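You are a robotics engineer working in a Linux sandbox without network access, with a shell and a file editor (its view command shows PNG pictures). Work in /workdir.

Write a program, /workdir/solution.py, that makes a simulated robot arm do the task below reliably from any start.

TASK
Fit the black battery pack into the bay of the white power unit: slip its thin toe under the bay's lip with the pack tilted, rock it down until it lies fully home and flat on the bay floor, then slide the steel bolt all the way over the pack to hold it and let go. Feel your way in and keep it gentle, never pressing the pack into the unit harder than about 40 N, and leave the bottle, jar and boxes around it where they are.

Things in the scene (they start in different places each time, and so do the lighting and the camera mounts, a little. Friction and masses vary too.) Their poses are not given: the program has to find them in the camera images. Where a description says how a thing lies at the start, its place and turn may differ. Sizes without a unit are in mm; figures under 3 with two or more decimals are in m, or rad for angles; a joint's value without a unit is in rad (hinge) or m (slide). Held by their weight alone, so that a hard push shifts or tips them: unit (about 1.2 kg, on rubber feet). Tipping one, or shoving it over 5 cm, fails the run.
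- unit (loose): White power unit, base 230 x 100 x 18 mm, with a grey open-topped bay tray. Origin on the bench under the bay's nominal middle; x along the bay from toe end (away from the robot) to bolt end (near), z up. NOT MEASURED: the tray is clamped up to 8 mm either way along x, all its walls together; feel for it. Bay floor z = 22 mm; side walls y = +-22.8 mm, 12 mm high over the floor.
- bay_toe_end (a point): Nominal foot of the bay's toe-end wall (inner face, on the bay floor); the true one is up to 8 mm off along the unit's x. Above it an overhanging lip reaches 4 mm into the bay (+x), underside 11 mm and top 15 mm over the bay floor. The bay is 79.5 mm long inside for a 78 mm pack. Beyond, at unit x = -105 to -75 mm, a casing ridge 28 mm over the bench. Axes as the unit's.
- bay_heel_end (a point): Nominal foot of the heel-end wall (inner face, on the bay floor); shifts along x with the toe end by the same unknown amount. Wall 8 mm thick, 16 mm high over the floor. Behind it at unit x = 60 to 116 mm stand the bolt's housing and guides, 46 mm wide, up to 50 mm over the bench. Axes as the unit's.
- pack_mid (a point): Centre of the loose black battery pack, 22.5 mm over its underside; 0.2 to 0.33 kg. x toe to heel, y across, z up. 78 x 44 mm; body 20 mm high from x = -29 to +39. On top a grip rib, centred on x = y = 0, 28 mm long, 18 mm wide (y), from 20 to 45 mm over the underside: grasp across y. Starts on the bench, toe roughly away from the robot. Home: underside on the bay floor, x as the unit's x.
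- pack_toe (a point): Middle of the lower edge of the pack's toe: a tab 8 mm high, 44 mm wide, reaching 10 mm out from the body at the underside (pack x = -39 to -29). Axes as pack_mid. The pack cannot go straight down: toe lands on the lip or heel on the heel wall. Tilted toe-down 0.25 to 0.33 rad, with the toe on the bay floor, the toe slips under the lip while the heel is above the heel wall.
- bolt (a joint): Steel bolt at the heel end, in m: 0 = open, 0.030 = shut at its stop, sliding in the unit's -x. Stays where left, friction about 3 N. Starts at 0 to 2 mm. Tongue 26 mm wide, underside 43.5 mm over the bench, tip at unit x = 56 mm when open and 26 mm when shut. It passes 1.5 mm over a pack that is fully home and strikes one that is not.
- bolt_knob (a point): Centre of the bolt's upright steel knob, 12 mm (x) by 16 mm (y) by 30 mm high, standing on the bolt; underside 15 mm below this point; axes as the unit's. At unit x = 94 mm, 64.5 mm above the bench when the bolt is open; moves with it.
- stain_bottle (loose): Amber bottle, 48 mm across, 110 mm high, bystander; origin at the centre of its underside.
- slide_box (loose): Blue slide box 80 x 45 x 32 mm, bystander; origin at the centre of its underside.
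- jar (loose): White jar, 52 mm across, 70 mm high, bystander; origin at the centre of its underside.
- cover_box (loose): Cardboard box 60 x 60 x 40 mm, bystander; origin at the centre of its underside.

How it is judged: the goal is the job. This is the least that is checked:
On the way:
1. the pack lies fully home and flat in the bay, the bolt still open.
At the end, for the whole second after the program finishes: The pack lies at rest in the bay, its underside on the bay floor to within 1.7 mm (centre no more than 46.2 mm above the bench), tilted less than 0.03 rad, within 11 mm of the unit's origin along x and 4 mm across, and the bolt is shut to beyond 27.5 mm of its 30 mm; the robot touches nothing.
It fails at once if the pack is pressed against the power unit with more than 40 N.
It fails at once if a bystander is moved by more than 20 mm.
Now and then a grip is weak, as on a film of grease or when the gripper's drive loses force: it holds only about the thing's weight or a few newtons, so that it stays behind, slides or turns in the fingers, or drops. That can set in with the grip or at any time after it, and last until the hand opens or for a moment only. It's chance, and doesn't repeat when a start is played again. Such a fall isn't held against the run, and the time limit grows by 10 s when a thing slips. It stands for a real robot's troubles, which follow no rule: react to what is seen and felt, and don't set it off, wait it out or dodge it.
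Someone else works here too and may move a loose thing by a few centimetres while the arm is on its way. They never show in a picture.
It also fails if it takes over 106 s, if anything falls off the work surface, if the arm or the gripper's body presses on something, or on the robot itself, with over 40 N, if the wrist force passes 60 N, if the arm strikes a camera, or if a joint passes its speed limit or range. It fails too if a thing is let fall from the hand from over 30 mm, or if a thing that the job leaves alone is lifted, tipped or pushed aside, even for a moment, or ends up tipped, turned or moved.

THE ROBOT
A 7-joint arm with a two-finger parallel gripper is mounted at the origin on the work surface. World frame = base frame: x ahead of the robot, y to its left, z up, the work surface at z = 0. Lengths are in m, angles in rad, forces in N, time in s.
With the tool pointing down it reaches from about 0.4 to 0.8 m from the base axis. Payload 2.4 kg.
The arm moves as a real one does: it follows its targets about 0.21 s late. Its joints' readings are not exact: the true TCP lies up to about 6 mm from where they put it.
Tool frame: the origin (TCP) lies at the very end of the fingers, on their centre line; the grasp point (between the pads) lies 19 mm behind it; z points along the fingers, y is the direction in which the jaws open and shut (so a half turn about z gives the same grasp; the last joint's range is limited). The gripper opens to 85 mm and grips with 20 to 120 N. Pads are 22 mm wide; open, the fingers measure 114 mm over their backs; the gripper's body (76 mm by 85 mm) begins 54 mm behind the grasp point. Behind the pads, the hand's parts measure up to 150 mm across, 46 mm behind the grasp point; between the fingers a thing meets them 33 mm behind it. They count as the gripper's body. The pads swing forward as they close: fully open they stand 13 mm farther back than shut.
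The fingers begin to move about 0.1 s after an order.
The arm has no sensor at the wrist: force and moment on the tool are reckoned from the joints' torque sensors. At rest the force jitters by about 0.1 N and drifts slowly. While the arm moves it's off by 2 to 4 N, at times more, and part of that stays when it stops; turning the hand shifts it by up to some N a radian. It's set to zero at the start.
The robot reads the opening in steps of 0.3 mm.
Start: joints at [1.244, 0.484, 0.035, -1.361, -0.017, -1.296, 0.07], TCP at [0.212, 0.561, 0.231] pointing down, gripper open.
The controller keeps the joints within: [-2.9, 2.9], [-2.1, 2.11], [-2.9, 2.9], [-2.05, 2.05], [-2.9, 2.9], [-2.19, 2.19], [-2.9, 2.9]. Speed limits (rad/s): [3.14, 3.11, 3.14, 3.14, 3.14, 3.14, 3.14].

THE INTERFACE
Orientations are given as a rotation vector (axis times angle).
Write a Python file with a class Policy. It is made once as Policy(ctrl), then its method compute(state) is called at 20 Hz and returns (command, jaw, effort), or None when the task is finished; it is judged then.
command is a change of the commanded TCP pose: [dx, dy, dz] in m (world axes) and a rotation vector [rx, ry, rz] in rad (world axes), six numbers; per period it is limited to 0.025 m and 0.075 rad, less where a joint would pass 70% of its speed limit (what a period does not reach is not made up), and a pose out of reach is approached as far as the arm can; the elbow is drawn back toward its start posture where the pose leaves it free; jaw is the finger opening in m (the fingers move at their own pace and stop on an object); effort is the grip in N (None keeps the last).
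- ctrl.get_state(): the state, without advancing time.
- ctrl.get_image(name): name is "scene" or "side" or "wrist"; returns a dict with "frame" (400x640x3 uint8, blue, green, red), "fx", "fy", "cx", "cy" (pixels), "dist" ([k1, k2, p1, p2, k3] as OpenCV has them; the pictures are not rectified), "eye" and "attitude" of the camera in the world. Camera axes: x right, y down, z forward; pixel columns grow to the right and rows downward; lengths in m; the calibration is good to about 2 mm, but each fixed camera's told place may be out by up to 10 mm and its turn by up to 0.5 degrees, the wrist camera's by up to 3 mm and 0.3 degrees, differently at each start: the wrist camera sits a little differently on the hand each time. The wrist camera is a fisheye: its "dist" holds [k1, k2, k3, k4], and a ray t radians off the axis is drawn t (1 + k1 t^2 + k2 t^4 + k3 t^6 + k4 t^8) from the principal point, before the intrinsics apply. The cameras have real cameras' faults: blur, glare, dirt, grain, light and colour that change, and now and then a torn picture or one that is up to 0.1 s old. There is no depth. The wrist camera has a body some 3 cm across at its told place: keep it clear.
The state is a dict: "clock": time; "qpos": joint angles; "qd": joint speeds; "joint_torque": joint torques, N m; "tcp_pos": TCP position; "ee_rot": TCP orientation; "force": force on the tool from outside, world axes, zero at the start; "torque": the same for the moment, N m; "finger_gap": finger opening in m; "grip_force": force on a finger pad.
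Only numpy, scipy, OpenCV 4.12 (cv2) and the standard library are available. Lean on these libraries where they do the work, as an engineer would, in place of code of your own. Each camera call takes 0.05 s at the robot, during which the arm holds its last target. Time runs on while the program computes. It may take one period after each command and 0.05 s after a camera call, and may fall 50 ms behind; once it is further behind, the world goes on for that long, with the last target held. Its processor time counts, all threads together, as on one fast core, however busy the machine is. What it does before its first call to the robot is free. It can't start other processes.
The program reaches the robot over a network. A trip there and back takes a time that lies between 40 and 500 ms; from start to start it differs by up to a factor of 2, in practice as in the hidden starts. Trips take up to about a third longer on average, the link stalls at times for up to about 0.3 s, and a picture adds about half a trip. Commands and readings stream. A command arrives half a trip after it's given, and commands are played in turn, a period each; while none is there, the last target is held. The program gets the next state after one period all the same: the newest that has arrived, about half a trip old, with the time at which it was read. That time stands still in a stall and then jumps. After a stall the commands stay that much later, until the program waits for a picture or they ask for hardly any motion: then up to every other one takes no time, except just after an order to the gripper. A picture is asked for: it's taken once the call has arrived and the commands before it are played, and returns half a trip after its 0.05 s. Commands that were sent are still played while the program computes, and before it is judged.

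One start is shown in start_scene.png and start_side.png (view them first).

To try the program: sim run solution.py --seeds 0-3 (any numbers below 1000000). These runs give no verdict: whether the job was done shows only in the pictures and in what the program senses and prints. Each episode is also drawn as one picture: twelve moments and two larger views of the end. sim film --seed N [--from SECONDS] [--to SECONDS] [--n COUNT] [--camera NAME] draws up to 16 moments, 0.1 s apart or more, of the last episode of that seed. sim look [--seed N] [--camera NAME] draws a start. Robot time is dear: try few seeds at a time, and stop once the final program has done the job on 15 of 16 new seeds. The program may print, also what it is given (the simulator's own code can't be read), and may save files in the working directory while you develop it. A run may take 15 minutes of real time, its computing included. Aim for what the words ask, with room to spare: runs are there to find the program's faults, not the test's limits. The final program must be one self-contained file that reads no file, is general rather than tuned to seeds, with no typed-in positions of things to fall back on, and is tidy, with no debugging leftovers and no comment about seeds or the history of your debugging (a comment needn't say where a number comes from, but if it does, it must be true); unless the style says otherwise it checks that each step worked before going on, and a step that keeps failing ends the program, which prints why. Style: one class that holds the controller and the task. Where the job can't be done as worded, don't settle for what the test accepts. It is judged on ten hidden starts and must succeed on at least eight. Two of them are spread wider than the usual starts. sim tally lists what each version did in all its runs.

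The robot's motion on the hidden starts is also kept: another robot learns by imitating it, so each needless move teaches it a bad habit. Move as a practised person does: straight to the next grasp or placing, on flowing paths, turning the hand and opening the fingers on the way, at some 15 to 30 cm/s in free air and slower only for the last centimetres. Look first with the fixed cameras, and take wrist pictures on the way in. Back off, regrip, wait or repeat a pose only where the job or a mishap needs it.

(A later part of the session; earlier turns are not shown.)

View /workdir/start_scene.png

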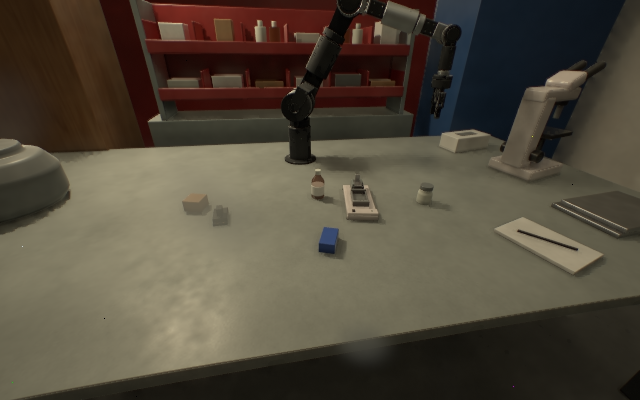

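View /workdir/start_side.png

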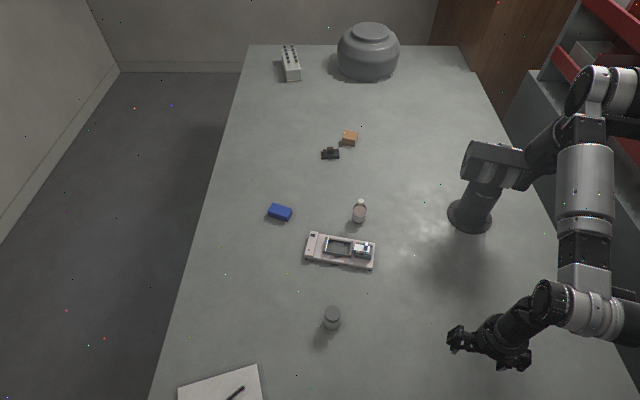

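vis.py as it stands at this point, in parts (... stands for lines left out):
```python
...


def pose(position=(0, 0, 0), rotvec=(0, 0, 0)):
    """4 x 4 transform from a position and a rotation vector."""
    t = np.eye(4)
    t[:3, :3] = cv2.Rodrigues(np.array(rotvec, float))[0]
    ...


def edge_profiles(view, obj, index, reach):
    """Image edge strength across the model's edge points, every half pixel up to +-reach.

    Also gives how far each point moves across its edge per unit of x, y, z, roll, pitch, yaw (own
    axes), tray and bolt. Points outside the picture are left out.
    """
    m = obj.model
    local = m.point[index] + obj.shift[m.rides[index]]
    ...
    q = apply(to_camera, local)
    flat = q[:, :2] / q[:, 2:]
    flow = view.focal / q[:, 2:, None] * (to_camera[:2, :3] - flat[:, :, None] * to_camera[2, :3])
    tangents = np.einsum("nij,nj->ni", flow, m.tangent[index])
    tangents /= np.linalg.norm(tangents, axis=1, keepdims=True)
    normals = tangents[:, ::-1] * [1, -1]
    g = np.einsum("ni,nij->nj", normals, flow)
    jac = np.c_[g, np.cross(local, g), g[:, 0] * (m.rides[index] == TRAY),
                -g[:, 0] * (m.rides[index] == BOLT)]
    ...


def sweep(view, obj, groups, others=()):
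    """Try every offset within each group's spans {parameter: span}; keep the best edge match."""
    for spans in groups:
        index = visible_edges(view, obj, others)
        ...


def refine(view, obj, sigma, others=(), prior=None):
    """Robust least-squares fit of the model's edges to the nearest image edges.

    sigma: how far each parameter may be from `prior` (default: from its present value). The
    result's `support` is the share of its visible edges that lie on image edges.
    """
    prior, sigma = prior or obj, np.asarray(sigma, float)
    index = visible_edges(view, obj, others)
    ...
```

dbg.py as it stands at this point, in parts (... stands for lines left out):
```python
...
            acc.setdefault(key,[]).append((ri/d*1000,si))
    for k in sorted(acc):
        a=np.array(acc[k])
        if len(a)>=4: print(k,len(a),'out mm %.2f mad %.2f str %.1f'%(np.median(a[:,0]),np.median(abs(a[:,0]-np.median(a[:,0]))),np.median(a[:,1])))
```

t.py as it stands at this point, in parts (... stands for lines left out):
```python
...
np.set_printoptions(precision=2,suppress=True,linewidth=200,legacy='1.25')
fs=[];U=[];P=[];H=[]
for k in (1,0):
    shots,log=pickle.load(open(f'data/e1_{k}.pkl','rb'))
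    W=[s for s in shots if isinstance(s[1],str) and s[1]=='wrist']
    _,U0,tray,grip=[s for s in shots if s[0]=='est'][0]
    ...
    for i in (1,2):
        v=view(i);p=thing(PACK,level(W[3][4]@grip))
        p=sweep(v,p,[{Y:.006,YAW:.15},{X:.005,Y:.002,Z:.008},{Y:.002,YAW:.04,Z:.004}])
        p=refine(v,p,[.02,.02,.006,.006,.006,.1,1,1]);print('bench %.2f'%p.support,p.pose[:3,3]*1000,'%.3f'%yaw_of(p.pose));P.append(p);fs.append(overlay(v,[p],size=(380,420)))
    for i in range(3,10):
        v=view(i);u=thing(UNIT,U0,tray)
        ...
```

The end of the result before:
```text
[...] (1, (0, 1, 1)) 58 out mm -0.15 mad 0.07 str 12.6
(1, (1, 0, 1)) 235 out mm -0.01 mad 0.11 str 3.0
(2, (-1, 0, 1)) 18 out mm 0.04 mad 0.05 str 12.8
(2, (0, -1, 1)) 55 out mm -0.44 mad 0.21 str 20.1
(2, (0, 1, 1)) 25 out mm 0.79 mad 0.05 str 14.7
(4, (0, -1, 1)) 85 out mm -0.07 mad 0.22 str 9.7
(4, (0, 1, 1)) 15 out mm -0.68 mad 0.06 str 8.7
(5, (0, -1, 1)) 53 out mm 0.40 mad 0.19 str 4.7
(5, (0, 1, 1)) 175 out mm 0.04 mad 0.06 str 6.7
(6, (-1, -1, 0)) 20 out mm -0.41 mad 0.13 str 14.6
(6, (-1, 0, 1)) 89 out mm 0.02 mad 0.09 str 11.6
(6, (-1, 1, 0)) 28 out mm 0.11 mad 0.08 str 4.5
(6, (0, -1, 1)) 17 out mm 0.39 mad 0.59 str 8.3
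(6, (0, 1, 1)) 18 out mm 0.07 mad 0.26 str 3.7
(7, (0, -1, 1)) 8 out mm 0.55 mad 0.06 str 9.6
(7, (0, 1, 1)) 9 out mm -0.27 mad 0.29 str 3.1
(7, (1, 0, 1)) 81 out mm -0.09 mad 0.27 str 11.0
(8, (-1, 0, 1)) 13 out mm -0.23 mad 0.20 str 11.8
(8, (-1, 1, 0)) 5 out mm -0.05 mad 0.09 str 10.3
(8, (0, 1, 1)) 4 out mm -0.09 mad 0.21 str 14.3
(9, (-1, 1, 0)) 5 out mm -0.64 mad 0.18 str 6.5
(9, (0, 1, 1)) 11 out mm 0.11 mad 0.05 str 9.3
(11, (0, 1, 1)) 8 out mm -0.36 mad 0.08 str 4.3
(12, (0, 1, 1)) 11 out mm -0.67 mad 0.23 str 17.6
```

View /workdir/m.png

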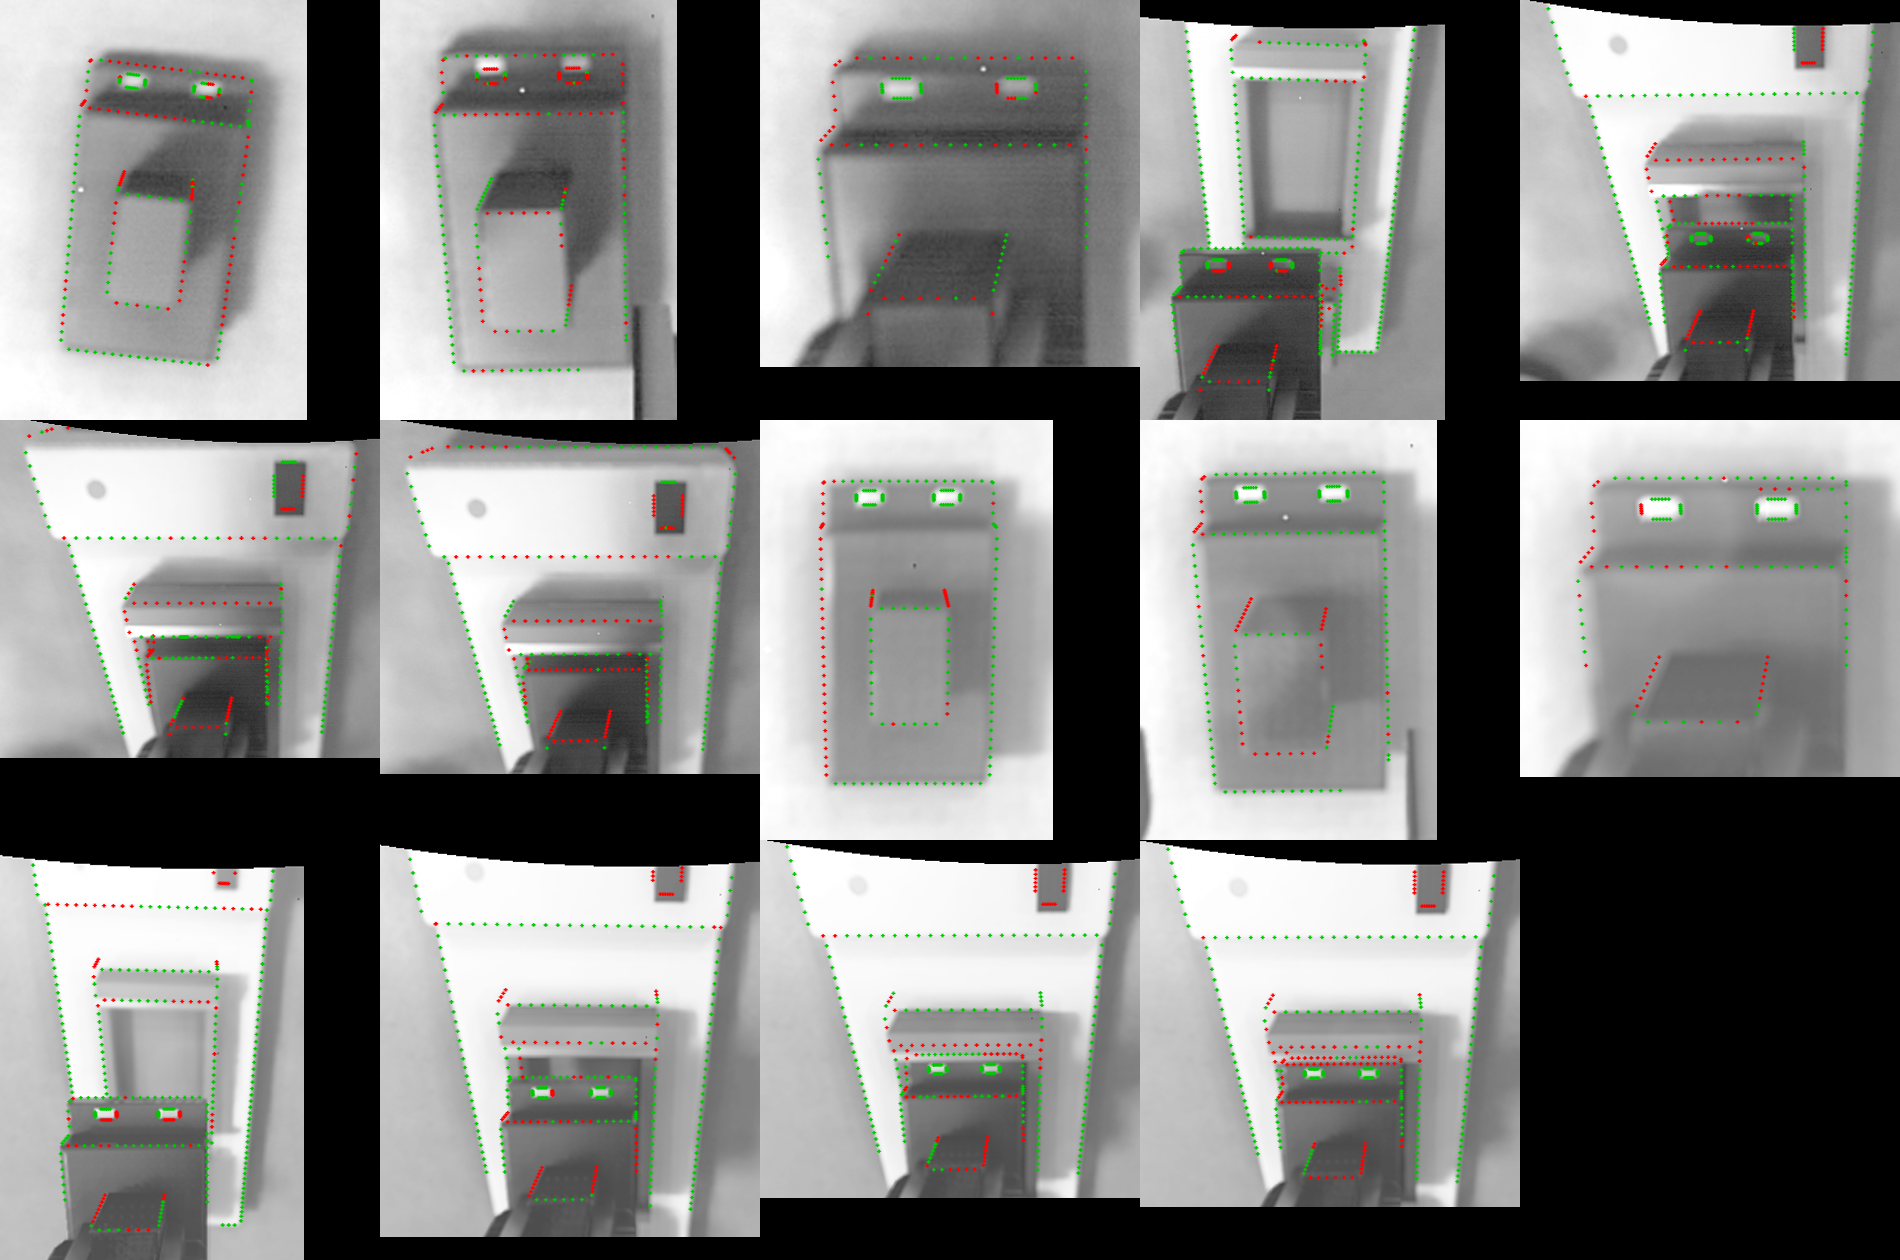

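```bash
cd /workdir; cat > part_a.py <<'E'
"""Fit the battery pack into the power unit's bay, toe first, and bolt it in.

The fixed cameras find the pack and the unit roughly. Box models fitted to edges in the wrist
camera's pictures then place them exactly. The held pack and the bay are measured in the same
picture, so that the errors of the arm and of the camera's mount cancel. The bay's floor, its toe
wall and the bolt's stop are found by touch.
"""
import itertools
from collections import deque
from types import SimpleNamespace

import cv2
import numpy as np
from scipy.ndimage import gaussian_filter1d, uniform_filter1d
from scipy.spatial.transform import Rotation

cv2.setNumThreads(1)

MM = 1e-3
PERIOD = 0.05
X, Y, Z, ROLL, PITCH, YAW, TRAY_X, BOLT_X = range(8)  # what a fit can vary, in a model's own axes

# Box models in mm: x0, x1, y0, y1, z0, z1, the part the box moves with, and its tone against the
# bench (-1 dark, +1 light). The pack's origin is the middle of its underside.
FIXED, TRAY, BOLT = range(3)
PACK_BOXES = [
    (-39, -29, -22, 22, 0, 8, FIXED, -1),                # toe
    (-37.3, -33.8, -13.3, -6.7, 8, 8.3, FIXED, 0),       # gold contacts
    (-37.3, -33.8, 6.7, 13.3, 8, 8.3, FIXED, 0),
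    (-29, 39, -22, 22, 0, 20, FIXED, -1),                # body
    (-14, 14, -9, 9, 20, 45, FIXED, -1),                 # grip rib
]
UNIT_BOXES = [
    (-105, 125, -50, 50, 3, 18, FIXED, 0.4),             # base
    (-105, -75, -50, 50, 18, 28, FIXED, 0.4),            # ridge
    (-99, -85, 25.5, 34.5, 28, 28.8, FIXED, -1),         # switch
    (-39.75, 39.75, -22.8, 22.8, 18, 22, TRAY, -0.7),    # bay floor
    (-39.75, 39.75, -27.8, -22.8, 18, 34, TRAY, -0.4),   # side walls
    (-39.75, 39.75, 22.8, 27.8, 18, 34, TRAY, -0.4),
    (-49.75, -39.75, -27.8, 27.8, 18, 37, TRAY, 0),      # toe wall
    (-39.75, -35.75, -27.8, 27.8, 33, 37, TRAY, 0),      # lip
    (39.75, 47.75, -27.8, 27.8, 18, 38, TRAY, -0.4),     # heel wall
    (60, 116, -23, 23, 18, 43, FIXED, -0.3),             # bolt housing
    (68, 116, -20, -14, 43, 50, FIXED, 0),               # guides
    (68, 116, 14, 20, 43, 50, FIXED, 0),
    (56, 108, -13, 13, 43.5, 49.5, BOLT, 0),             # tongue
    (88, 100, -8, 8, 49.5, 79.5, BOLT, 0),               # knob
]
CORNERS = np.array(list(itertools.product((0, 1), repeat=3)))


# ---------------------------------------------------------------------------------- geometry

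def pose(position=(0, 0, 0), rotvec=(0, 0, 0)):
    """4 x 4 transform from a position and a rotation vector."""
    t = np.eye(4)
    t[:3, :3] = cv2.Rodrigues(np.array(rotvec, float))[0]
    t[:3, 3] = position
    return t


def apply(t, points):
    return np.asarray(points) @ t[:3, :3].T + t[:3, 3]


def change(a, b):
    """Shift and rotation vector, in world axes, that take pose a to pose b."""
    turn = Rotation.from_matrix(b[:3, :3] @ a[:3, :3].T).as_rotvec()
    return np.r_[b[:3, 3] - a[:3, 3], turn]


def offset_of(a, b):
    """Shift and rotation vector of pose b in the axes of pose a."""
    return change(np.eye(4), np.linalg.inv(a) @ b)


def yaw_of(t):
    return np.arctan2(t[1, 0], t[0, 0])


def level(t):
    return pose(t[:3, 3], (0, 0, yaw_of(t)))


def raised(t, height):
    """The pose moved straight up to `height`, unless it is higher already."""
    return pose((0, 0, max(height - t[2, 3], 0))) @ t


def trajectory(start, legs, blend=0.45):
    """One pose per period along legs (pose, speed), with corners and ends smoothed over `blend`."""
    knots = np.array([np.zeros(6)] + [change(start, goal) for goal, _ in legs])
    steps = np.diff(knots, axis=0)
    durations = np.maximum(np.linalg.norm(steps[:, :3], axis=1) / [speed for _, speed in legs],
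                           np.linalg.norm(steps[:, 3:], axis=1) / TURN_RATE)
    times = np.r_[0, np.cumsum(durations + 1e-6)]
    half = round(blend / PERIOD) // 2
    ticks = np.arange(1 - half, np.ceil(times[-1] / PERIOD) + half + 1) * PERIOD
    path = np.column_stack([np.interp(ticks, times, column) for column in knots.T])
    path = uniform_filter1d(path, 2 * half + 1, axis=0, mode="nearest")
    turned = pose(-start[:3, 3]) @ start
    return [pose(start[:3, 3] + row[:3], row[3:]) @ turned for row in path]


# ------------------------------------------------------------------------------------ models

def build_model(boxes, step):
    """Boxes in m, and points about `step` apart on their edges."""
    table = np.array(boxes, float)
    lo, hi = table[:, 0:6:2] * MM, table[:, 1:6:2] * MM
    part = table[:, 6].astype(int)
    rows = []
    for b, along, up1, up2 in itertools.product(range(len(lo)), range(3), (0, 1), (0, 1)):
        size = hi[b] - lo[b]
        a1, a2 = sorted({0, 1, 2} - {along}, reverse=True)
        n1, n2 = np.eye(3)[a1] * (2 * up1 - 1), np.eye(3)[a2] * (2 * up2 - 1)
        marking = size[2] < MM
        if marking and n1[2] <= 0:
            continue
        count = 6 if marking else max(1, round(size[along] / step) - 1)
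        for k in range(count):
            p = (lo[b] + hi[b] + n1 * size + n2 * size) / 2
            p[along] += size[along] * ((k + 1) / (count + 1) - 0.5) * (0.6 if marking else 1)
            around = p + 0.1 * MM * np.array([n1 - n2, n2 - n1, n1 + n2])[:, None]
            filled = ((around > lo) & (around < hi)).all(2).any(1).tolist()
            foot = filled == [True, False, True] and n1[2] < 0
            if foot or not any(filled):
                rows.append((p, np.eye(3)[along], n1, n2, size[a2], size[a1], b, marking, foot))
    names = "point", "tangent", "n1", "n2", "width1", "width2", "box", "marking", "foot"
    edges = dict(zip(names, map(np.array, zip(*rows))))
    return SimpleNamespace(lo=lo, hi=hi, part=part, tone=table[:, 7], rides=part[edges["box"]],
                           **edges)


PACK = build_model(PACK_BOXES, 2.5 * MM)
UNIT = build_model(UNIT_BOXES, 4 * MM)


def thing(model, t, tray=0.0, bolt=0.0):
    """A model at pose t, with its tray and bolt moved."""
    shift = np.outer([0, tray, -bolt], [1, 0, 0])
    return SimpleNamespace(model=model, pose=t, tray=tray, bolt=bolt, support=0.0,
                           lo=model.lo + shift[model.part], hi=model.hi + shift[model.part],
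                           point=model.point + shift[model.rides])


def stepped(obj, step):
    return thing(obj.model, obj.pose @ pose(step[:3], step[3:6]), obj.tray + step[TRAY_X],
                 obj.bolt + step[BOLT_X])


def fingers(tool, gap):
    """Boxes that cover the fingers and their links."""
    half, back = gap / 2 / MM, 13 * (gap / 0.085) ** 2
    right = np.array([[(-13, half - 1, -45 - back), (13, half + 18, 2 - back)],
                      [(-20, half - 8, -80), (20, half + 45, -33 - back)]]) * MM
    both = np.vstack([right, right * [1, -1, 1]])
    return SimpleNamespace(pose=tool, lo=both.min(1), hi=both.max(1))


def ray_hits(solid, points, directions):
    """For each ray and each of the solid's boxes: where the ray enters it, or infinity."""
    back = np.linalg.inv(solid.pose)
    start = apply(back, points).T[:, :, None]
    ray = (directions @ back[:3, :3].T + 1e-12).T[:, :, None]
    near = (solid.lo.T[:, None] + 0.05 * MM - start) / ray
    far = (solid.hi.T[:, None] - 0.05 * MM - start) / ray
    enter, leave = np.minimum(near, far).max(0), np.maximum(near, far).min(0)
    return np.where((enter < leave) & (leave > 0), enter, np.inf)


# ------------------------------------------------------------------------------------ vision

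def lens_map(shot):
    """Pixel map from a pinhole view of the same focal length into the camera's picture."""
    size = (800, 480)
    told = np.array([[shot["fx"], 0, shot["cx"]], [0, shot["fy"], shot["cy"]], [0, 0, 1]])
    ideal = np.array([[shot["fx"], 0, (size[0] - 1) / 2], [0, shot["fx"], (size[1] - 1) / 2],
                      [0, 0, 1]])
    lens = cv2.fisheye if len(shot["dist"]) == 4 else cv2
    return lens.initUndistortRectifyMap(told, np.asarray(shot["dist"], float), np.eye(3), ideal,
                                        size, cv2.CV_32FC1)


def make_view(shot, pixel_map):
    """A picture rectified to a pinhole view; `faint` is the least edge slope above its grain."""
    gray = cv2.cvtColor(shot["frame"], cv2.COLOR_BGR2GRAY)
    value = np.log(cv2.medianBlur(shot["frame"].max(2), 3) + np.float32(8))
    grain = np.median(np.abs(cv2.Laplacian(gray[::2, ::2], cv2.CV_32F))) / 3
    gray, value = (cv2.remap(image.astype(np.float32), *pixel_map, cv2.INTER_LINEAR,
                             borderValue=np.nan) for image in (gray, value))
    return SimpleNamespace(gray=gray, value=value, faint=0.7 + 0.4 * grain, focal=shot["fx"],
                           centre=(np.array(gray.shape[::-1]) - 1) / 2, eye=np.array(shot["eye"]),
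                           from_world=np.linalg.inv(pose(shot["eye"], shot["attitude"])), hand=())


def project(view, points):
    q = apply(view.from_world, points)
    return q[..., :2] / q[..., 2:] * view.focal + view.centre


def visible_edges(view, obj, others=()):
    """The edge points that show as a distinct line, and for each the way it should get lighter."""
    m = obj.model
    sight = apply(np.linalg.inv(obj.pose), view.eye) - obj.point
    scale = view.focal / (sight ** 2).sum(1)
    face1 = (sight * m.n1).sum(1) * m.width1 * scale  # the two faces' widths in pixels
    face2 = (sight * m.n2).sum(1) * m.width2 * scale
    outline = (face1 * face2 < 0) | m.marking
    distinct = np.where(m.foot, face2 > 5, outline | (np.minimum(face1, face2) > 5))
    index = np.flatnonzero(distinct)
    for solid in (obj, *others, *view.hand):
        points = apply(obj.pose, obj.point[index])
        index = index[ray_hits(solid, points, view.eye - points).min(1) > 1]
    # Compare the tone of the edge's own face with that of what shows just beyond the edge.
    first = face1[index, None] > 0
    outward = np.where(first, m.n2[index], m.n1[index])
    upright = np.where(first, m.n1[index], m.n2[index])[:, 2] < 0.5
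    beyond = apply(obj.pose, obj.point[index] + 0.3 * MM * outward)
    hits = ray_hits(obj, beyond, beyond - view.eye)
    behind = np.where(np.isfinite(hits.min(1)), m.tone[hits.argmin(1)], 0)
    contrast = np.where(outline[index], behind - m.tone[m.box[index]] + 0.5 * upright,
                        np.where(upright, 0, -1))
    return index, outward * np.sign(contrast)[:, None]


def edge_profiles(view, obj, edges, reach):
    """Image edge strength across the model's edge points, every half pixel up to +-reach.

    Also gives how far each point moves across its edge per unit of each fit parameter. Points
    outside the picture are left out.
    """
    m, (index, lighter) = obj.model, edges
    local = obj.point[index]
    to_camera = view.from_world @ obj.pose
    q = apply(to_camera, local)
    flat = q[:, :2] / q[:, 2:]
    flow = view.focal / q[:, 2:, None] * (to_camera[:2, :3] - flat[:, :, None] * to_camera[2, :3])
    tangents = np.einsum("nij,nj->ni", flow, m.tangent[index])
    tangents /= np.linalg.norm(tangents, axis=1, keepdims=True)
    normals = tangents[:, ::-1] * [1, -1]
    g = np.einsum("ni,nij->nj", normals, flow)
    jac = np.c_[g, np.cross(local, g), g[:, 0] * (m.rides[index] == TRAY),
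                -g[:, 0] * (m.rides[index] == BOLT)]
    across = np.arange(-reach - 2, reach + 2.1, 0.5)[:, None]
    line = np.float32((flat * view.focal + view.centre)[:, None] + across * normals[:, None])
    profile = sum(cv2.remap(view.gray, line + np.float32(k * tangents[:, None]), None,
                            cv2.INTER_LINEAR, borderValue=np.nan) for k in (-1.5, 0, 1.5)) / 3
    inside = np.isfinite(profile[:, len(across) // 2])
    slope = np.nan_to_num(2 * gaussian_filter1d(profile, 1.6, axis=1, order=1, radius=4)[:, 4:-4])
    wrong_way = slope * (g * lighter).sum(1, keepdims=True) < 0
    return (np.abs(slope) * np.where(wrong_way, 0.2, 1))[inside], jac[inside]


def sweep(view, obj, groups, others=()):
    """Try every offset within each group's spans {parameter: span}; keep the best edge match."""
    reach = 30
    for spans in groups:
        edges = visible_edges(view, obj, others)
        if len(edges[0]) < 20:
            break
        slope, jac = edge_profiles(view, obj, edges, reach)
        if len(jac) < 20:
            break
        basis = np.eye(8)
        sight = apply(np.linalg.inv(obj.pose), view.eye)
        basis[Z, :3] = sight / np.linalg.norm(sight)  # height is tried along the line of sight
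        basis = basis[list(spans)]
        rates = np.float32(basis @ jac.T)
        counts = np.ceil(np.abs(rates).max(1) * list(spans.values()) / 1.5).clip(1, 24).astype(int)
        axes = [np.linspace(-span, span, 2 * n + 1) for span, n in zip(spans.values(), counts)]
        trials = np.stack(np.meshgrid(*axes), -1).reshape(-1, len(axes)).astype(np.float32)
        sharp = np.maximum(slope - 0.7 * uniform_filter1d(slope, 15, axis=1), 0)
        merit = uniform_filter1d(np.float32(sharp / (sharp + 4 * view.faint)), 3, axis=1)
        where = np.rint(2 * (trials @ rates + reach)).astype(np.int32).clip(0, 4 * reach)
        scores = merit.take(where + np.arange(len(jac), dtype=np.int32) * merit.shape[1]).sum(1)
        scores -= 1e-3 * np.abs(trials / list(spans.values())).sum(1)  # a tie goes to no change
        obj = stepped(obj, trials[scores.argmax()] @ basis)
    return obj


def refine(view, obj, sigma, others=(), prior=None):
    """Robust least-squares fit of the model's edges to the nearest image edges.

    sigma: how far each parameter may be from `prior` (default: from its present value). The
    result's `support` is the share of its visible edges that lie on image edges.
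    """
    prior, sigma = prior or obj, np.asarray(sigma, float)
    edges = visible_edges(view, obj, others)
    if len(edges[0]) < 20:
        return stepped(obj, np.zeros(8))
    for reach in (4, 3, 3, 3):
        slope, jac = edge_profiles(view, obj, edges, reach)
        before, here, after = slope[:, :-2], slope[:, 1:-1], slope[:, 2:]
        across = np.arange(-reach + 0.5, reach, 0.5)
        peaks = here * ((here > before) & (here >= after))
        pick = np.arange(len(jac)), (peaks * np.exp(-(across / reach) ** 2)).argmax(1)
        bend = np.minimum(before[pick] - 2 * here[pick] + after[pick], -1e-6)
        offset = across[pick[1]] + np.clip((before[pick] - after[pick]) / bend, -1, 1) / 4
        trust = peaks[pick] ** 2 / (peaks[pick] ** 2 + (3 * view.faint) ** 2)
        drift = np.r_[offset_of(prior.pose, obj.pose), obj.tray - prior.tray, obj.bolt - prior.bolt]
        step = np.zeros(8)
        for spread in (2, 1.5, 1, 1):
            weight = 0.5 * trust / (1 + ((offset - jac @ step) / spread) ** 2)
            step = np.linalg.solve(jac.T * weight @ jac + np.diag(sigma ** -2),
                                   jac.T @ (weight * offset) - drift / sigma ** 2)
        obj = stepped(obj, step)
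    on_edge = (np.abs(offset - jac @ step) < 1.5) & (peaks[pick] > view.faint)
    obj.support = on_edge.sum() / max(len(jac), 40)
    return obj


def search(view, start, half, yaws, cell, others=()):
    """Best template match of a thing, turned by each of `yaws`, within `half` (x, y) of `start`.

    The picture is mapped onto a level plane through the thing, where a shift of the thing is a
    shift of its template. The result carries the match's `score`.
    """
    m, centre = start.model, start.pose[:3, 3]
    height = centre[2] + 15 * MM
    rim = int((np.linalg.norm(m.point[:, :2], axis=1).max() + 20 * MM) / cell)
    nx, ny = (np.asarray(half) / cell).astype(int) + rim
    x, y = np.meshgrid(np.arange(-nx, nx + 1) * cell, np.arange(-ny, ny + 1) * cell)
    plane = np.dstack([x + centre[0], y + centre[1], np.full_like(x, height)])
    value = view.value.copy()
    for solid in (*others, *view.hand):
        for lo, hi in zip(solid.lo, solid.hi):
            outline = project(view, apply(solid.pose, lo + CORNERS * (hi - lo)))
            cv2.fillConvexPoly(value, cv2.convexHull(np.rint(outline).astype(np.int32)), np.nan)
    value = cv2.remap(value, project(view, plane).astype(np.float32), None, cv2.INTER_LINEAR,
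                      borderValue=np.nan)
    seen = value[np.isfinite(value)]
    value = cv2.GaussianBlur(value - (np.median(seen) if seen.size else 0), (5, 5), 0.8)
    slope = np.nan_to_num(cv2.Sobel(value, -1, 1, 0) + 1j * cv2.Sobel(value, -1, 0, 1)) / 8
    direction = slope ** 2 / (np.abs(slope) ** 2 + 0.04 ** 2)  # twice the edge's angle
    maps = np.float32(np.dstack([direction.real, direction.imag,
                                 np.nan_to_num(value).clip(-1, 0.5)]))

    def to_cells(points):
        ray = points - view.eye
        hit = view.eye + ray * (height - view.eye[2]) / ray[..., 2:]
        return (hit[..., :2] - centre[:2]) / cell + rim

    unhidden = SimpleNamespace(eye=view.eye, focal=view.focal, hand=())
    matches = []
    for yaw in yaws:
        turned = pose(centre, (0, 0, yaw)) @ pose(-centre) @ start.pose
        obj = thing(m, turned, start.tray, start.bolt)
        index, _ = visible_edges(unhidden, obj)
        index = index[~m.marking[index]]
        points = apply(turned, obj.point[index])
        cells = to_cells(points)
        along = (to_cells(points + MM * m.tangent[index] @ turned[:3, :3].T) - cells) @ [1, 1j]
        lines = np.zeros((2 * rim + 1, 2 * rim + 1), complex)
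        column, row = np.clip(np.rint(cells).astype(int), 0, 2 * rim).T
        np.add.at(lines, (row, column), -(along / np.abs(along)) ** 2 / len(index))
        tone = np.zeros(lines.shape, np.float32)
        for lo, hi, shade in zip(obj.lo, obj.hi, m.tone):
            outline = to_cells(apply(turned, lo + CORNERS * (hi - lo)))
            cv2.fillConvexPoly(tone, cv2.convexHull(np.rint(outline).astype(np.int32)), shade)
        around = cv2.dilate(np.uint8(tone != 0), np.ones((7, 7), np.uint8)) > 0
        tone[around] -= tone[around].mean()
        template = np.float32(np.dstack([lines.real, lines.imag, tone / np.abs(tone).sum()]))
        _, score, _, (column, row) = cv2.minMaxLoc(cv2.matchTemplate(maps, template, cv2.TM_CCORR))
        shift = np.array([column + rim - nx, row + rim - ny, 0]) * cell
        matches.append(thing(m, pose(shift) @ turned, start.tray, start.bolt))
        matches[-1].score = score
    return max(matches, key=lambda match: match.score)

E
cat > dbg.py <<'E'
import numpy as np,cv2
import part_a as A
A.TURN_RATE=.9
from part_a import *
def mkview(shot,tool=None,gap=None):
    v=make_view(shot,lens_map(shot))
    if tool is not None: v.tool=tool; v.hand=[fingers(tool,gap)]
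    return v
def resid(view,o,others=()):
    e=visible_edges(view,o,others);px=project(view,apply(o.pose,o.point[e[0]]))
    ins=np.isfinite(cv2.remap(view.gray,np.float32(px[None]),None,cv2.INTER_LINEAR,borderValue=np.nan)[0]) if len(px) else np.zeros(0,bool)
    e=(e[0][ins],e[1][ins]);px=px[ins]
    if len(px)<5:return None
    sl,jac=edge_profiles(view,o,e,3)
    if len(sl)!=len(px):return None
    a=np.arange(-3,3.1,.5);k=(sl*np.exp(-(a/4)**2)).argmax(1);k=k.clip(1,11);i=np.arange(len(k))
    off=a[k]+np.clip((sl[i,k-1]-sl[i,k+1])/np.minimum(sl[i,k-1]-2*sl[i,k]+sl[i,k+1],-1e-6),-1,1)/4
    return e[0],px,off,sl[i,k],jac[:,:3]
def overlay(view,objs,size,pad=20):
    g=np.nan_to_num(view.gray)
    rs=[r for r in (resid(view,o,[p for p in objs if p is not o]) for o in objs) if r]
    P=np.vstack([r[1] for r in rs] or [np.array([[0,0],[800,480]])])
    lo=np.clip(P.min(0)-pad,0,[780,460]).astype(int);hi=np.clip(P.max(0)+pad,20,[800,480]).astype(int)
    c=g[lo[1]:hi[1],lo[0]:hi[0]];k=min(size[0]/c.shape[1],size[1]/c.shape[0])
    c=np.clip(c/np.percentile(c,99),0,1)**.75*255
    f=cv2.cvtColor(cv2.resize(c,None,fx=k,fy=k,interpolation=cv2.INTER_CUBIC).clip(0,255).astype('uint8'),cv2.COLOR_GRAY2BGR)
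    for _,px,r,s,_ in rs:
        for p,ri,si in zip(px,r,s):
            cv2.circle(f,tuple(np.rint(((p-lo+.5)*k-.5)*16).astype(int)),16,(0,200,0) if abs(ri)<1.5 and si>view.faint else (0,0,255),-1,cv2.LINE_AA,4)
    o=np.zeros((size[1],size[0],3),'uint8');f=f[:size[1],:size[0]];o[:f.shape[0],:f.shape[1]]=f
    return o
def label(f,t):
    f=f.copy();cv2.putText(f,t,(3,14),0,.5,(0,0,0),3);cv2.putText(f,t,(3,14),0,.5,(0,255,255),1);return f
def tile(fs,n):
    while len(fs)%n:fs=fs+[np.zeros_like(fs[0])]
    return np.vstack([np.hstack(fs[i:i+n]) for i in range(0,len(fs),n)])
def edge_res(items):
    acc={}
    for v,o,oth in items:
        m=o.model;r=resid(v,o,oth)
        if not r:continue
        for i,ri,si,gi in zip(r[0],r[2],r[3],r[4]):
            if si<2:continue
            nn=m.n1[i]+m.n2[i];acc.setdefault((int(m.box[i]),tuple(nn.astype(int).tolist())),[]).append((ri/(gi@(nn*[1,1,0]))*1000,si))
    for k in sorted(acc):
        a=np.array(acc[k])
        if len(a)>=10: print(k,len(a),'out mm %.2f mad %.2f str %.1f'%(np.median(a[:,0]),np.median(abs(a[:,0]-np.median(a[:,0]))),np.median(a[:,1])))
E
cat > t.py <<'E'
from dbg import *;import pickle,time
np.set_printoptions(precision=2,suppress=True,linewidth=200,legacy='1.25')
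FLIP=pose(rotvec=(0,np.pi,0))
fs=[];U=[];P=[];H=[]
for k in (1,0):
    shots,log=pickle.load(open(f'data/e1_{k}.pkl','rb'))
    W=[s for s in shots if isinstance(s[1],str) and s[1]=='wrist']
    _,U0,tray,grip=[s for s in shots if s[0]=='est'][0]
    mount=mkview(W[0][2]).from_world@pose(W[0][3]['tcp_pos'],W[0][3]['ee_rot'])
    grip=pose((0,0,.026))@FLIP
    view=lambda i:mkview(W[i][2],pose(W[i][2]['eye'],W[i][2]['attitude'])@mount,W[i][3]['finger_gap'])
    for i in (1,2):
        v=view(i);p=thing(PACK,level(W[3][4]@grip))
        p=search(v,p,(.07,.07),np.arange(-.45,.46,.15),.002);print('%.2f'%p.score,end=' ')
        p=sweep(v,p,[{Y:.006,YAW:.15},{X:.005,Y:.002,Z:.008},{Y:.002,YAW:.04,Z:.004}])
        p=refine(v,p,[.02,.02,.006,.006,.006,.1,1,1]);print('bench %.2f'%p.support,p.pose[:3,3]*1000,'%.3f'%yaw_of(p.pose));P.append((v,p,[]));fs.append(overlay(v,[p],size=(380,420)))
    for i in range(3,10):
        v=view(i);u=thing(UNIT,U0,0)
        p=thing(PACK,v.tool@grip);pr=thing(PACK,v.tool@pose((0,0,.026))@FLIP)
        if i<8:p=sweep(v,p,[{Y:.004,X:.005,Z:.005}],[u])
        p=refine(v,p,[.003,.003,.003,.004,.01 if i<8 else .04,.004,1,1],[u],pr); grip=np.linalg.inv(v.tool)@p.pose
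        print(W[i][0],' grip %.2f'%p.support,(grip[:3,3]*1000).round(1),change(FLIP,grip)[3:]*1000,end=' ');H.append((v,p,[u]))
        if i>3:
            u=search(v,u,(.07,.07),np.arange(-.24,.25,.06),.0025,[p]);print('%.2f'%u.score,end=' ')
            u=sweep(v,u,[{Y:.004,YAW:.05,Z:.008},{X:.008,TRAY_X:.009},{Y:.001,X:.002,Z:.004}],[p])
            u=refine(v,u,[.02,.02,.006,.006,.006,.1,.006,.002],[p]);U.append((v,u,[p]))
            print('unit %.2f'%u.support,u.pose[:3,3]*1000,'%.3f %.1f'%(yaw_of(u.pose),u.tray*1000),'toe',(apply(np.linalg.inv(u.pose)@p.pose,[-.039,0,0])-[-.03975+u.tray,0,.022])*1000,end='')
        print()
        if i!=6 and i!=7:fs.append(overlay(v,[p,u] if i>3 else [p],size=(380,420)))
cv2.imwrite('m.png',tile(fs,5));edge_res(P);print();edge_res(H);print();edge_res(U)
E
python3 t.py
```

View /workdir/m.png

```text
0.70 bench 0.74 [467.31 242.26   1.67] -2.931
0.58 bench 0.85 [466.35 242.82  -0.82] -2.911
close  grip 0.77 [ 3.1 -1.9 23.1] [ 0.96 -0.75 -0.26] 
u1  grip 0.74 [ 2.6 -1.9 24.2] [ 1.74  3.79 -1.16] 0.36 unit 0.82 [541.88 -80.34  -3.02] -2.883 -6.8 toe [ 39.27 -11.5   99.11]
u2  grip 0.63 [ 2.5 -2.2 25.2] [ 1.41  0.25 -0.98] 0.30 unit 0.82 [542.47 -78.93  -2.4 ] -2.871 -5.0 toe [11.7   1.36 21.1 ]
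u2  grip 0.62 [ 2.4 -2.2 25.3] [ 1.58  1.43 -0.85] 0.29 unit 0.88 [542.64 -78.87  -2.16] -2.872 -4.0 toe [10.35  1.44 20.43]
align  grip 0.58 [ 2.7 -2.  24.7] [ 1.27  2.24 -0.89] 0.26 unit 0.81 [542.6  -78.88  -2.44] -2.871 -3.9 toe [ 5.72  0.14 16.51]
floor  grip 0.47 [ 3.3 -1.9 23.4] [ 0.48 -3.94 -0.72] 0.22 unit 0.73 [542.38 -78.91  -2.52] -2.871 -5.0 toe [ 6.02  0.36 -1.73]
wall  grip 0.37 [ 1.6 -2.1 25.2] [ -0.16 -22.55  -0.41] 0.24 unit 0.73 [542.16 -78.93  -2.57] -2.872 -5.1 toe [ 2.68  0.23 -0.35]
0.74 bench 0.77 [606.85 -88.26   1.17] 2.873
0.66 bench 0.82 [605.67 -87.33  -2.77] 2.887
close  grip 0.77 [ 0.7  0.9 26. ] [ 0.72  0.58 -1.02] 
u1  grip 0.84 [ 0.4  1.  26.6] [ 2.17 -4.45 -2.19] 0.35 unit 0.79 [520.39 177.16  -2.65] 2.915 5.6 toe [ -1.06   0.37 100.91]
u2  grip 0.60 [ 0.5  0.8 27.3] [ 1.7   0.08 -2.66] 0.26 unit 0.83 [522.02 176.04  -2.7 ] 2.899 6.4 toe [ 6.43 -1.82 22.85]
u2  grip 0.62 [ 0.6  1.  26.8] [ 0.88 -0.36 -3.46] 0.26 unit 0.83 [522.   176.04  -2.78] 2.899 6.4 toe [ 6.22 -1.57 22.99]
align  grip 0.64 [ 0.8  0.8 26.8] [ 1.59  4.54 -1.9 ] 0.25 unit 0.89 [521.86 176.14  -2.67] 2.898 6.5 toe [ 3.17 -1.55 12.85]
floor  grip 0.72 [ 1.5  1.1 27.8] [ 1.28 73.21 -0.78] 0.24 unit 0.89 [521.87 176.16  -2.54] 2.898 6.6 toe [ 2.52 -0.93  8.57]
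wall  grip 0.55 [-0.2  1.  26.9] [ 1.26 12.97 -2.04] 0.25 unit 0.90 [523.62 176.91  -2.57] 2.900 6.5 toe [ 3.5  -1.41 11.7 ]
(0, (-1, 0, -1)) 53 out mm 0.13 mad 0.26 str 6.6
(0, (0, -1, 1)) 12 out mm -0.54 mad 0.50 str 6.0
(1, (-1, 0, 1)) 24 out mm 0.47 mad 0.14 str 15.3
(1, (0, -1, 1)) 24 out mm -0.05 mad 0.14 str 14.1
(1, (0, 1, 1)) 24 out mm 0.12 mad 0.08 str 11.4
(1, (1, 0, 1)) 24 out mm -0.06 mad 0.08 str 16.8
(2, (-1, 0, 1)) 24 out mm 0.39 mad 0.16 str 12.5
(2, (0, -1, 1)) 24 out mm 0.07 mad 0.12 str 11.8
(2, (0, 1, 1)) 24 out mm -0.04 mad 0.12 str 8.8
(2, (1, 0, 1)) 24 out mm -0.21 mad 0.11 str 14.1
(3, (-1, -1, 0)) 16 out mm -0.55 mad 0.17 str 8.2
(3, (-1, 0, 1)) 49 out mm -0.70 mad 0.38 str 5.0
(3, (0, -1, 1)) 99 out mm 0.03 mad 0.16 str 5.2
(3, (0, 1, -1)) 38 out mm -0.08 mad 0.18 str 3.5
(3, (0, 1, 1)) 27 out mm -0.16 mad 0.22 str 4.4
(3, (1, 0, 1)) 59 out mm 0.04 mad 0.09 str 9.9
(4, (-1, -1, 0)) 36 out mm -0.66 mad 0.25 str 4.8
(4, (-1, 0, -1)) 20 out mm -0.12 mad 0.18 str 2.6
(4, (-1, 0, 1)) 24 out mm -0.14 mad 0.06 str 5.7
(4, (0, -1, 1)) 25 out mm 0.13 mad 0.26 str 2.7
(4, (0, 1, 1)) 20 out mm -0.35 mad 0.08 str 4.1
(4, (1, 0, 1)) 13 out mm -0.62 mad 0.16 str 2.2
(4, (1, 1, 0)) 16 out mm -0.06 mad 0.10 str 2.9

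(0, (-1, -1, 0)) 23 out mm -0.07 mad 0.09 str 11.2
(0, (-1, 0, -1)) 132 out mm -0.14 mad 0.14 str 7.4
(0, (-1, 0, 1)) 26 out mm -0.31 mad 0.15 str 2.7
(0, (0, -1, 1)) 36 out mm 0.20 mad 0.45 str 13.3
(0, (0, 1, -1)) 17 out mm 0.16 mad 0.08 str 3.8
(1, (-1, 0, 1)) 72 out mm 0.18 mad 0.11 str 17.5
(1, (0, -1, 1)) 72 out mm 0.18 mad 0.12 str 16.7
(1, (0, 1, 1)) 72 out mm -0.26 mad 0.16 str 12.3
(1, (1, 0, 1)) 72 out mm -0.10 mad 0.11 str 18.7
(2, (-1, 0, 1)) 72 out mm 0.18 mad 0.14 str 14.9
(2, (0, -1, 1)) 72 out mm -0.09 mad 0.16 str 16.0
(2, (0, 1, 1)) 72 out mm -0.01 mad 0.08 str 11.2
(2, (1, 0, 1)) 72 out mm -0.23 mad 0.13 str 15.5
(3, (-1, -1, 0)) 53 out mm -0.20 mad 0.13 str 18.2
(3, (-1, 0, 1)) 172 out mm -0.30 mad 0.40 str 3.3
(3, (-1, 1, 0)) 12 out mm 0.07 mad 0.32 str 4.3
(3, (0, -1, 1)) 102 out mm 0.04 mad 0.08 str 17.1
(3, (0, 1, -1)) 106 out mm -0.06 mad 0.16 str 5.0
(3, (0, 1, 1)) 28 out mm 0.58 mad 0.48 str 4.2
(4, (-1, -1, 0)) 113 out mm -0.44 mad 0.14 str 4.2
(4, (-1, 0, -1)) 25 out mm -0.20 mad 0.11 str 3.0
(4, (-1, 0, 1)) 18 out mm 0.25 mad 0.21 str 2.9

(0, (0, -1, 1)) 184 out mm -0.01 mad 0.05 str 13.8
(0, (0, 1, 1)) 225 out mm -0.00 mad 0.10 str 9.9
(1, (0, -1, 1)) 42 out mm 0.00 mad 0.06 str 10.0
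(1, (0, 1, 1)) 36 out mm -0.09 mad 0.07 str 9.9
(1, (1, 0, 1)) 130 out mm -0.03 mad 0.11 str 2.8
(2, (-1, 0, 1)) 18 out mm -0.00 mad 0.05 str 12.8
(2, (0, -1, 1)) 36 out mm 0.09 mad 0.10 str 19.9
(2, (0, 1, 1)) 36 out mm 0.41 mad 0.03 str 13.3
(4, (0, -1, 1)) 56 out mm -0.07 mad 0.18 str 9.4
(5, (0, -1, 1)) 50 out mm 0.30 mad 0.20 str 4.6
(5, (0, 1, 1)) 78 out mm 0.08 mad 0.04 str 8.7
(6, (-1, -1, 0)) 28 out mm -0.09 mad 0.24 str 13.1
(6, (-1, 0, -1)) 77 out mm -0.06 mad 0.46 str 4.0
(6, (-1, 0, 1)) 63 out mm -0.47 mad 0.37 str 4.2
(6, (-1, 1, 0)) 26 out mm 0.19 mad 0.10 str 4.3
(6, (0, -1, 1)) 14 out mm 0.49 mad 0.02 str 7.4
(6, (0, 1, 1)) 10 out mm 0.29 mad 0.04 str 5.1
(7, (1, 0, 1)) 73 out mm -0.37 mad 0.27 str 13.4
(8, (-1, 0, 1)) 13 out mm -0.28 mad 0.19 str 11.7
(9, (0, 1, 1)) 11 out mm 0.01 mad 0.05 str 9.4
(12, (0, 1, 1)) 10 out mm -0.73 mad 0.17 str 3.4
```

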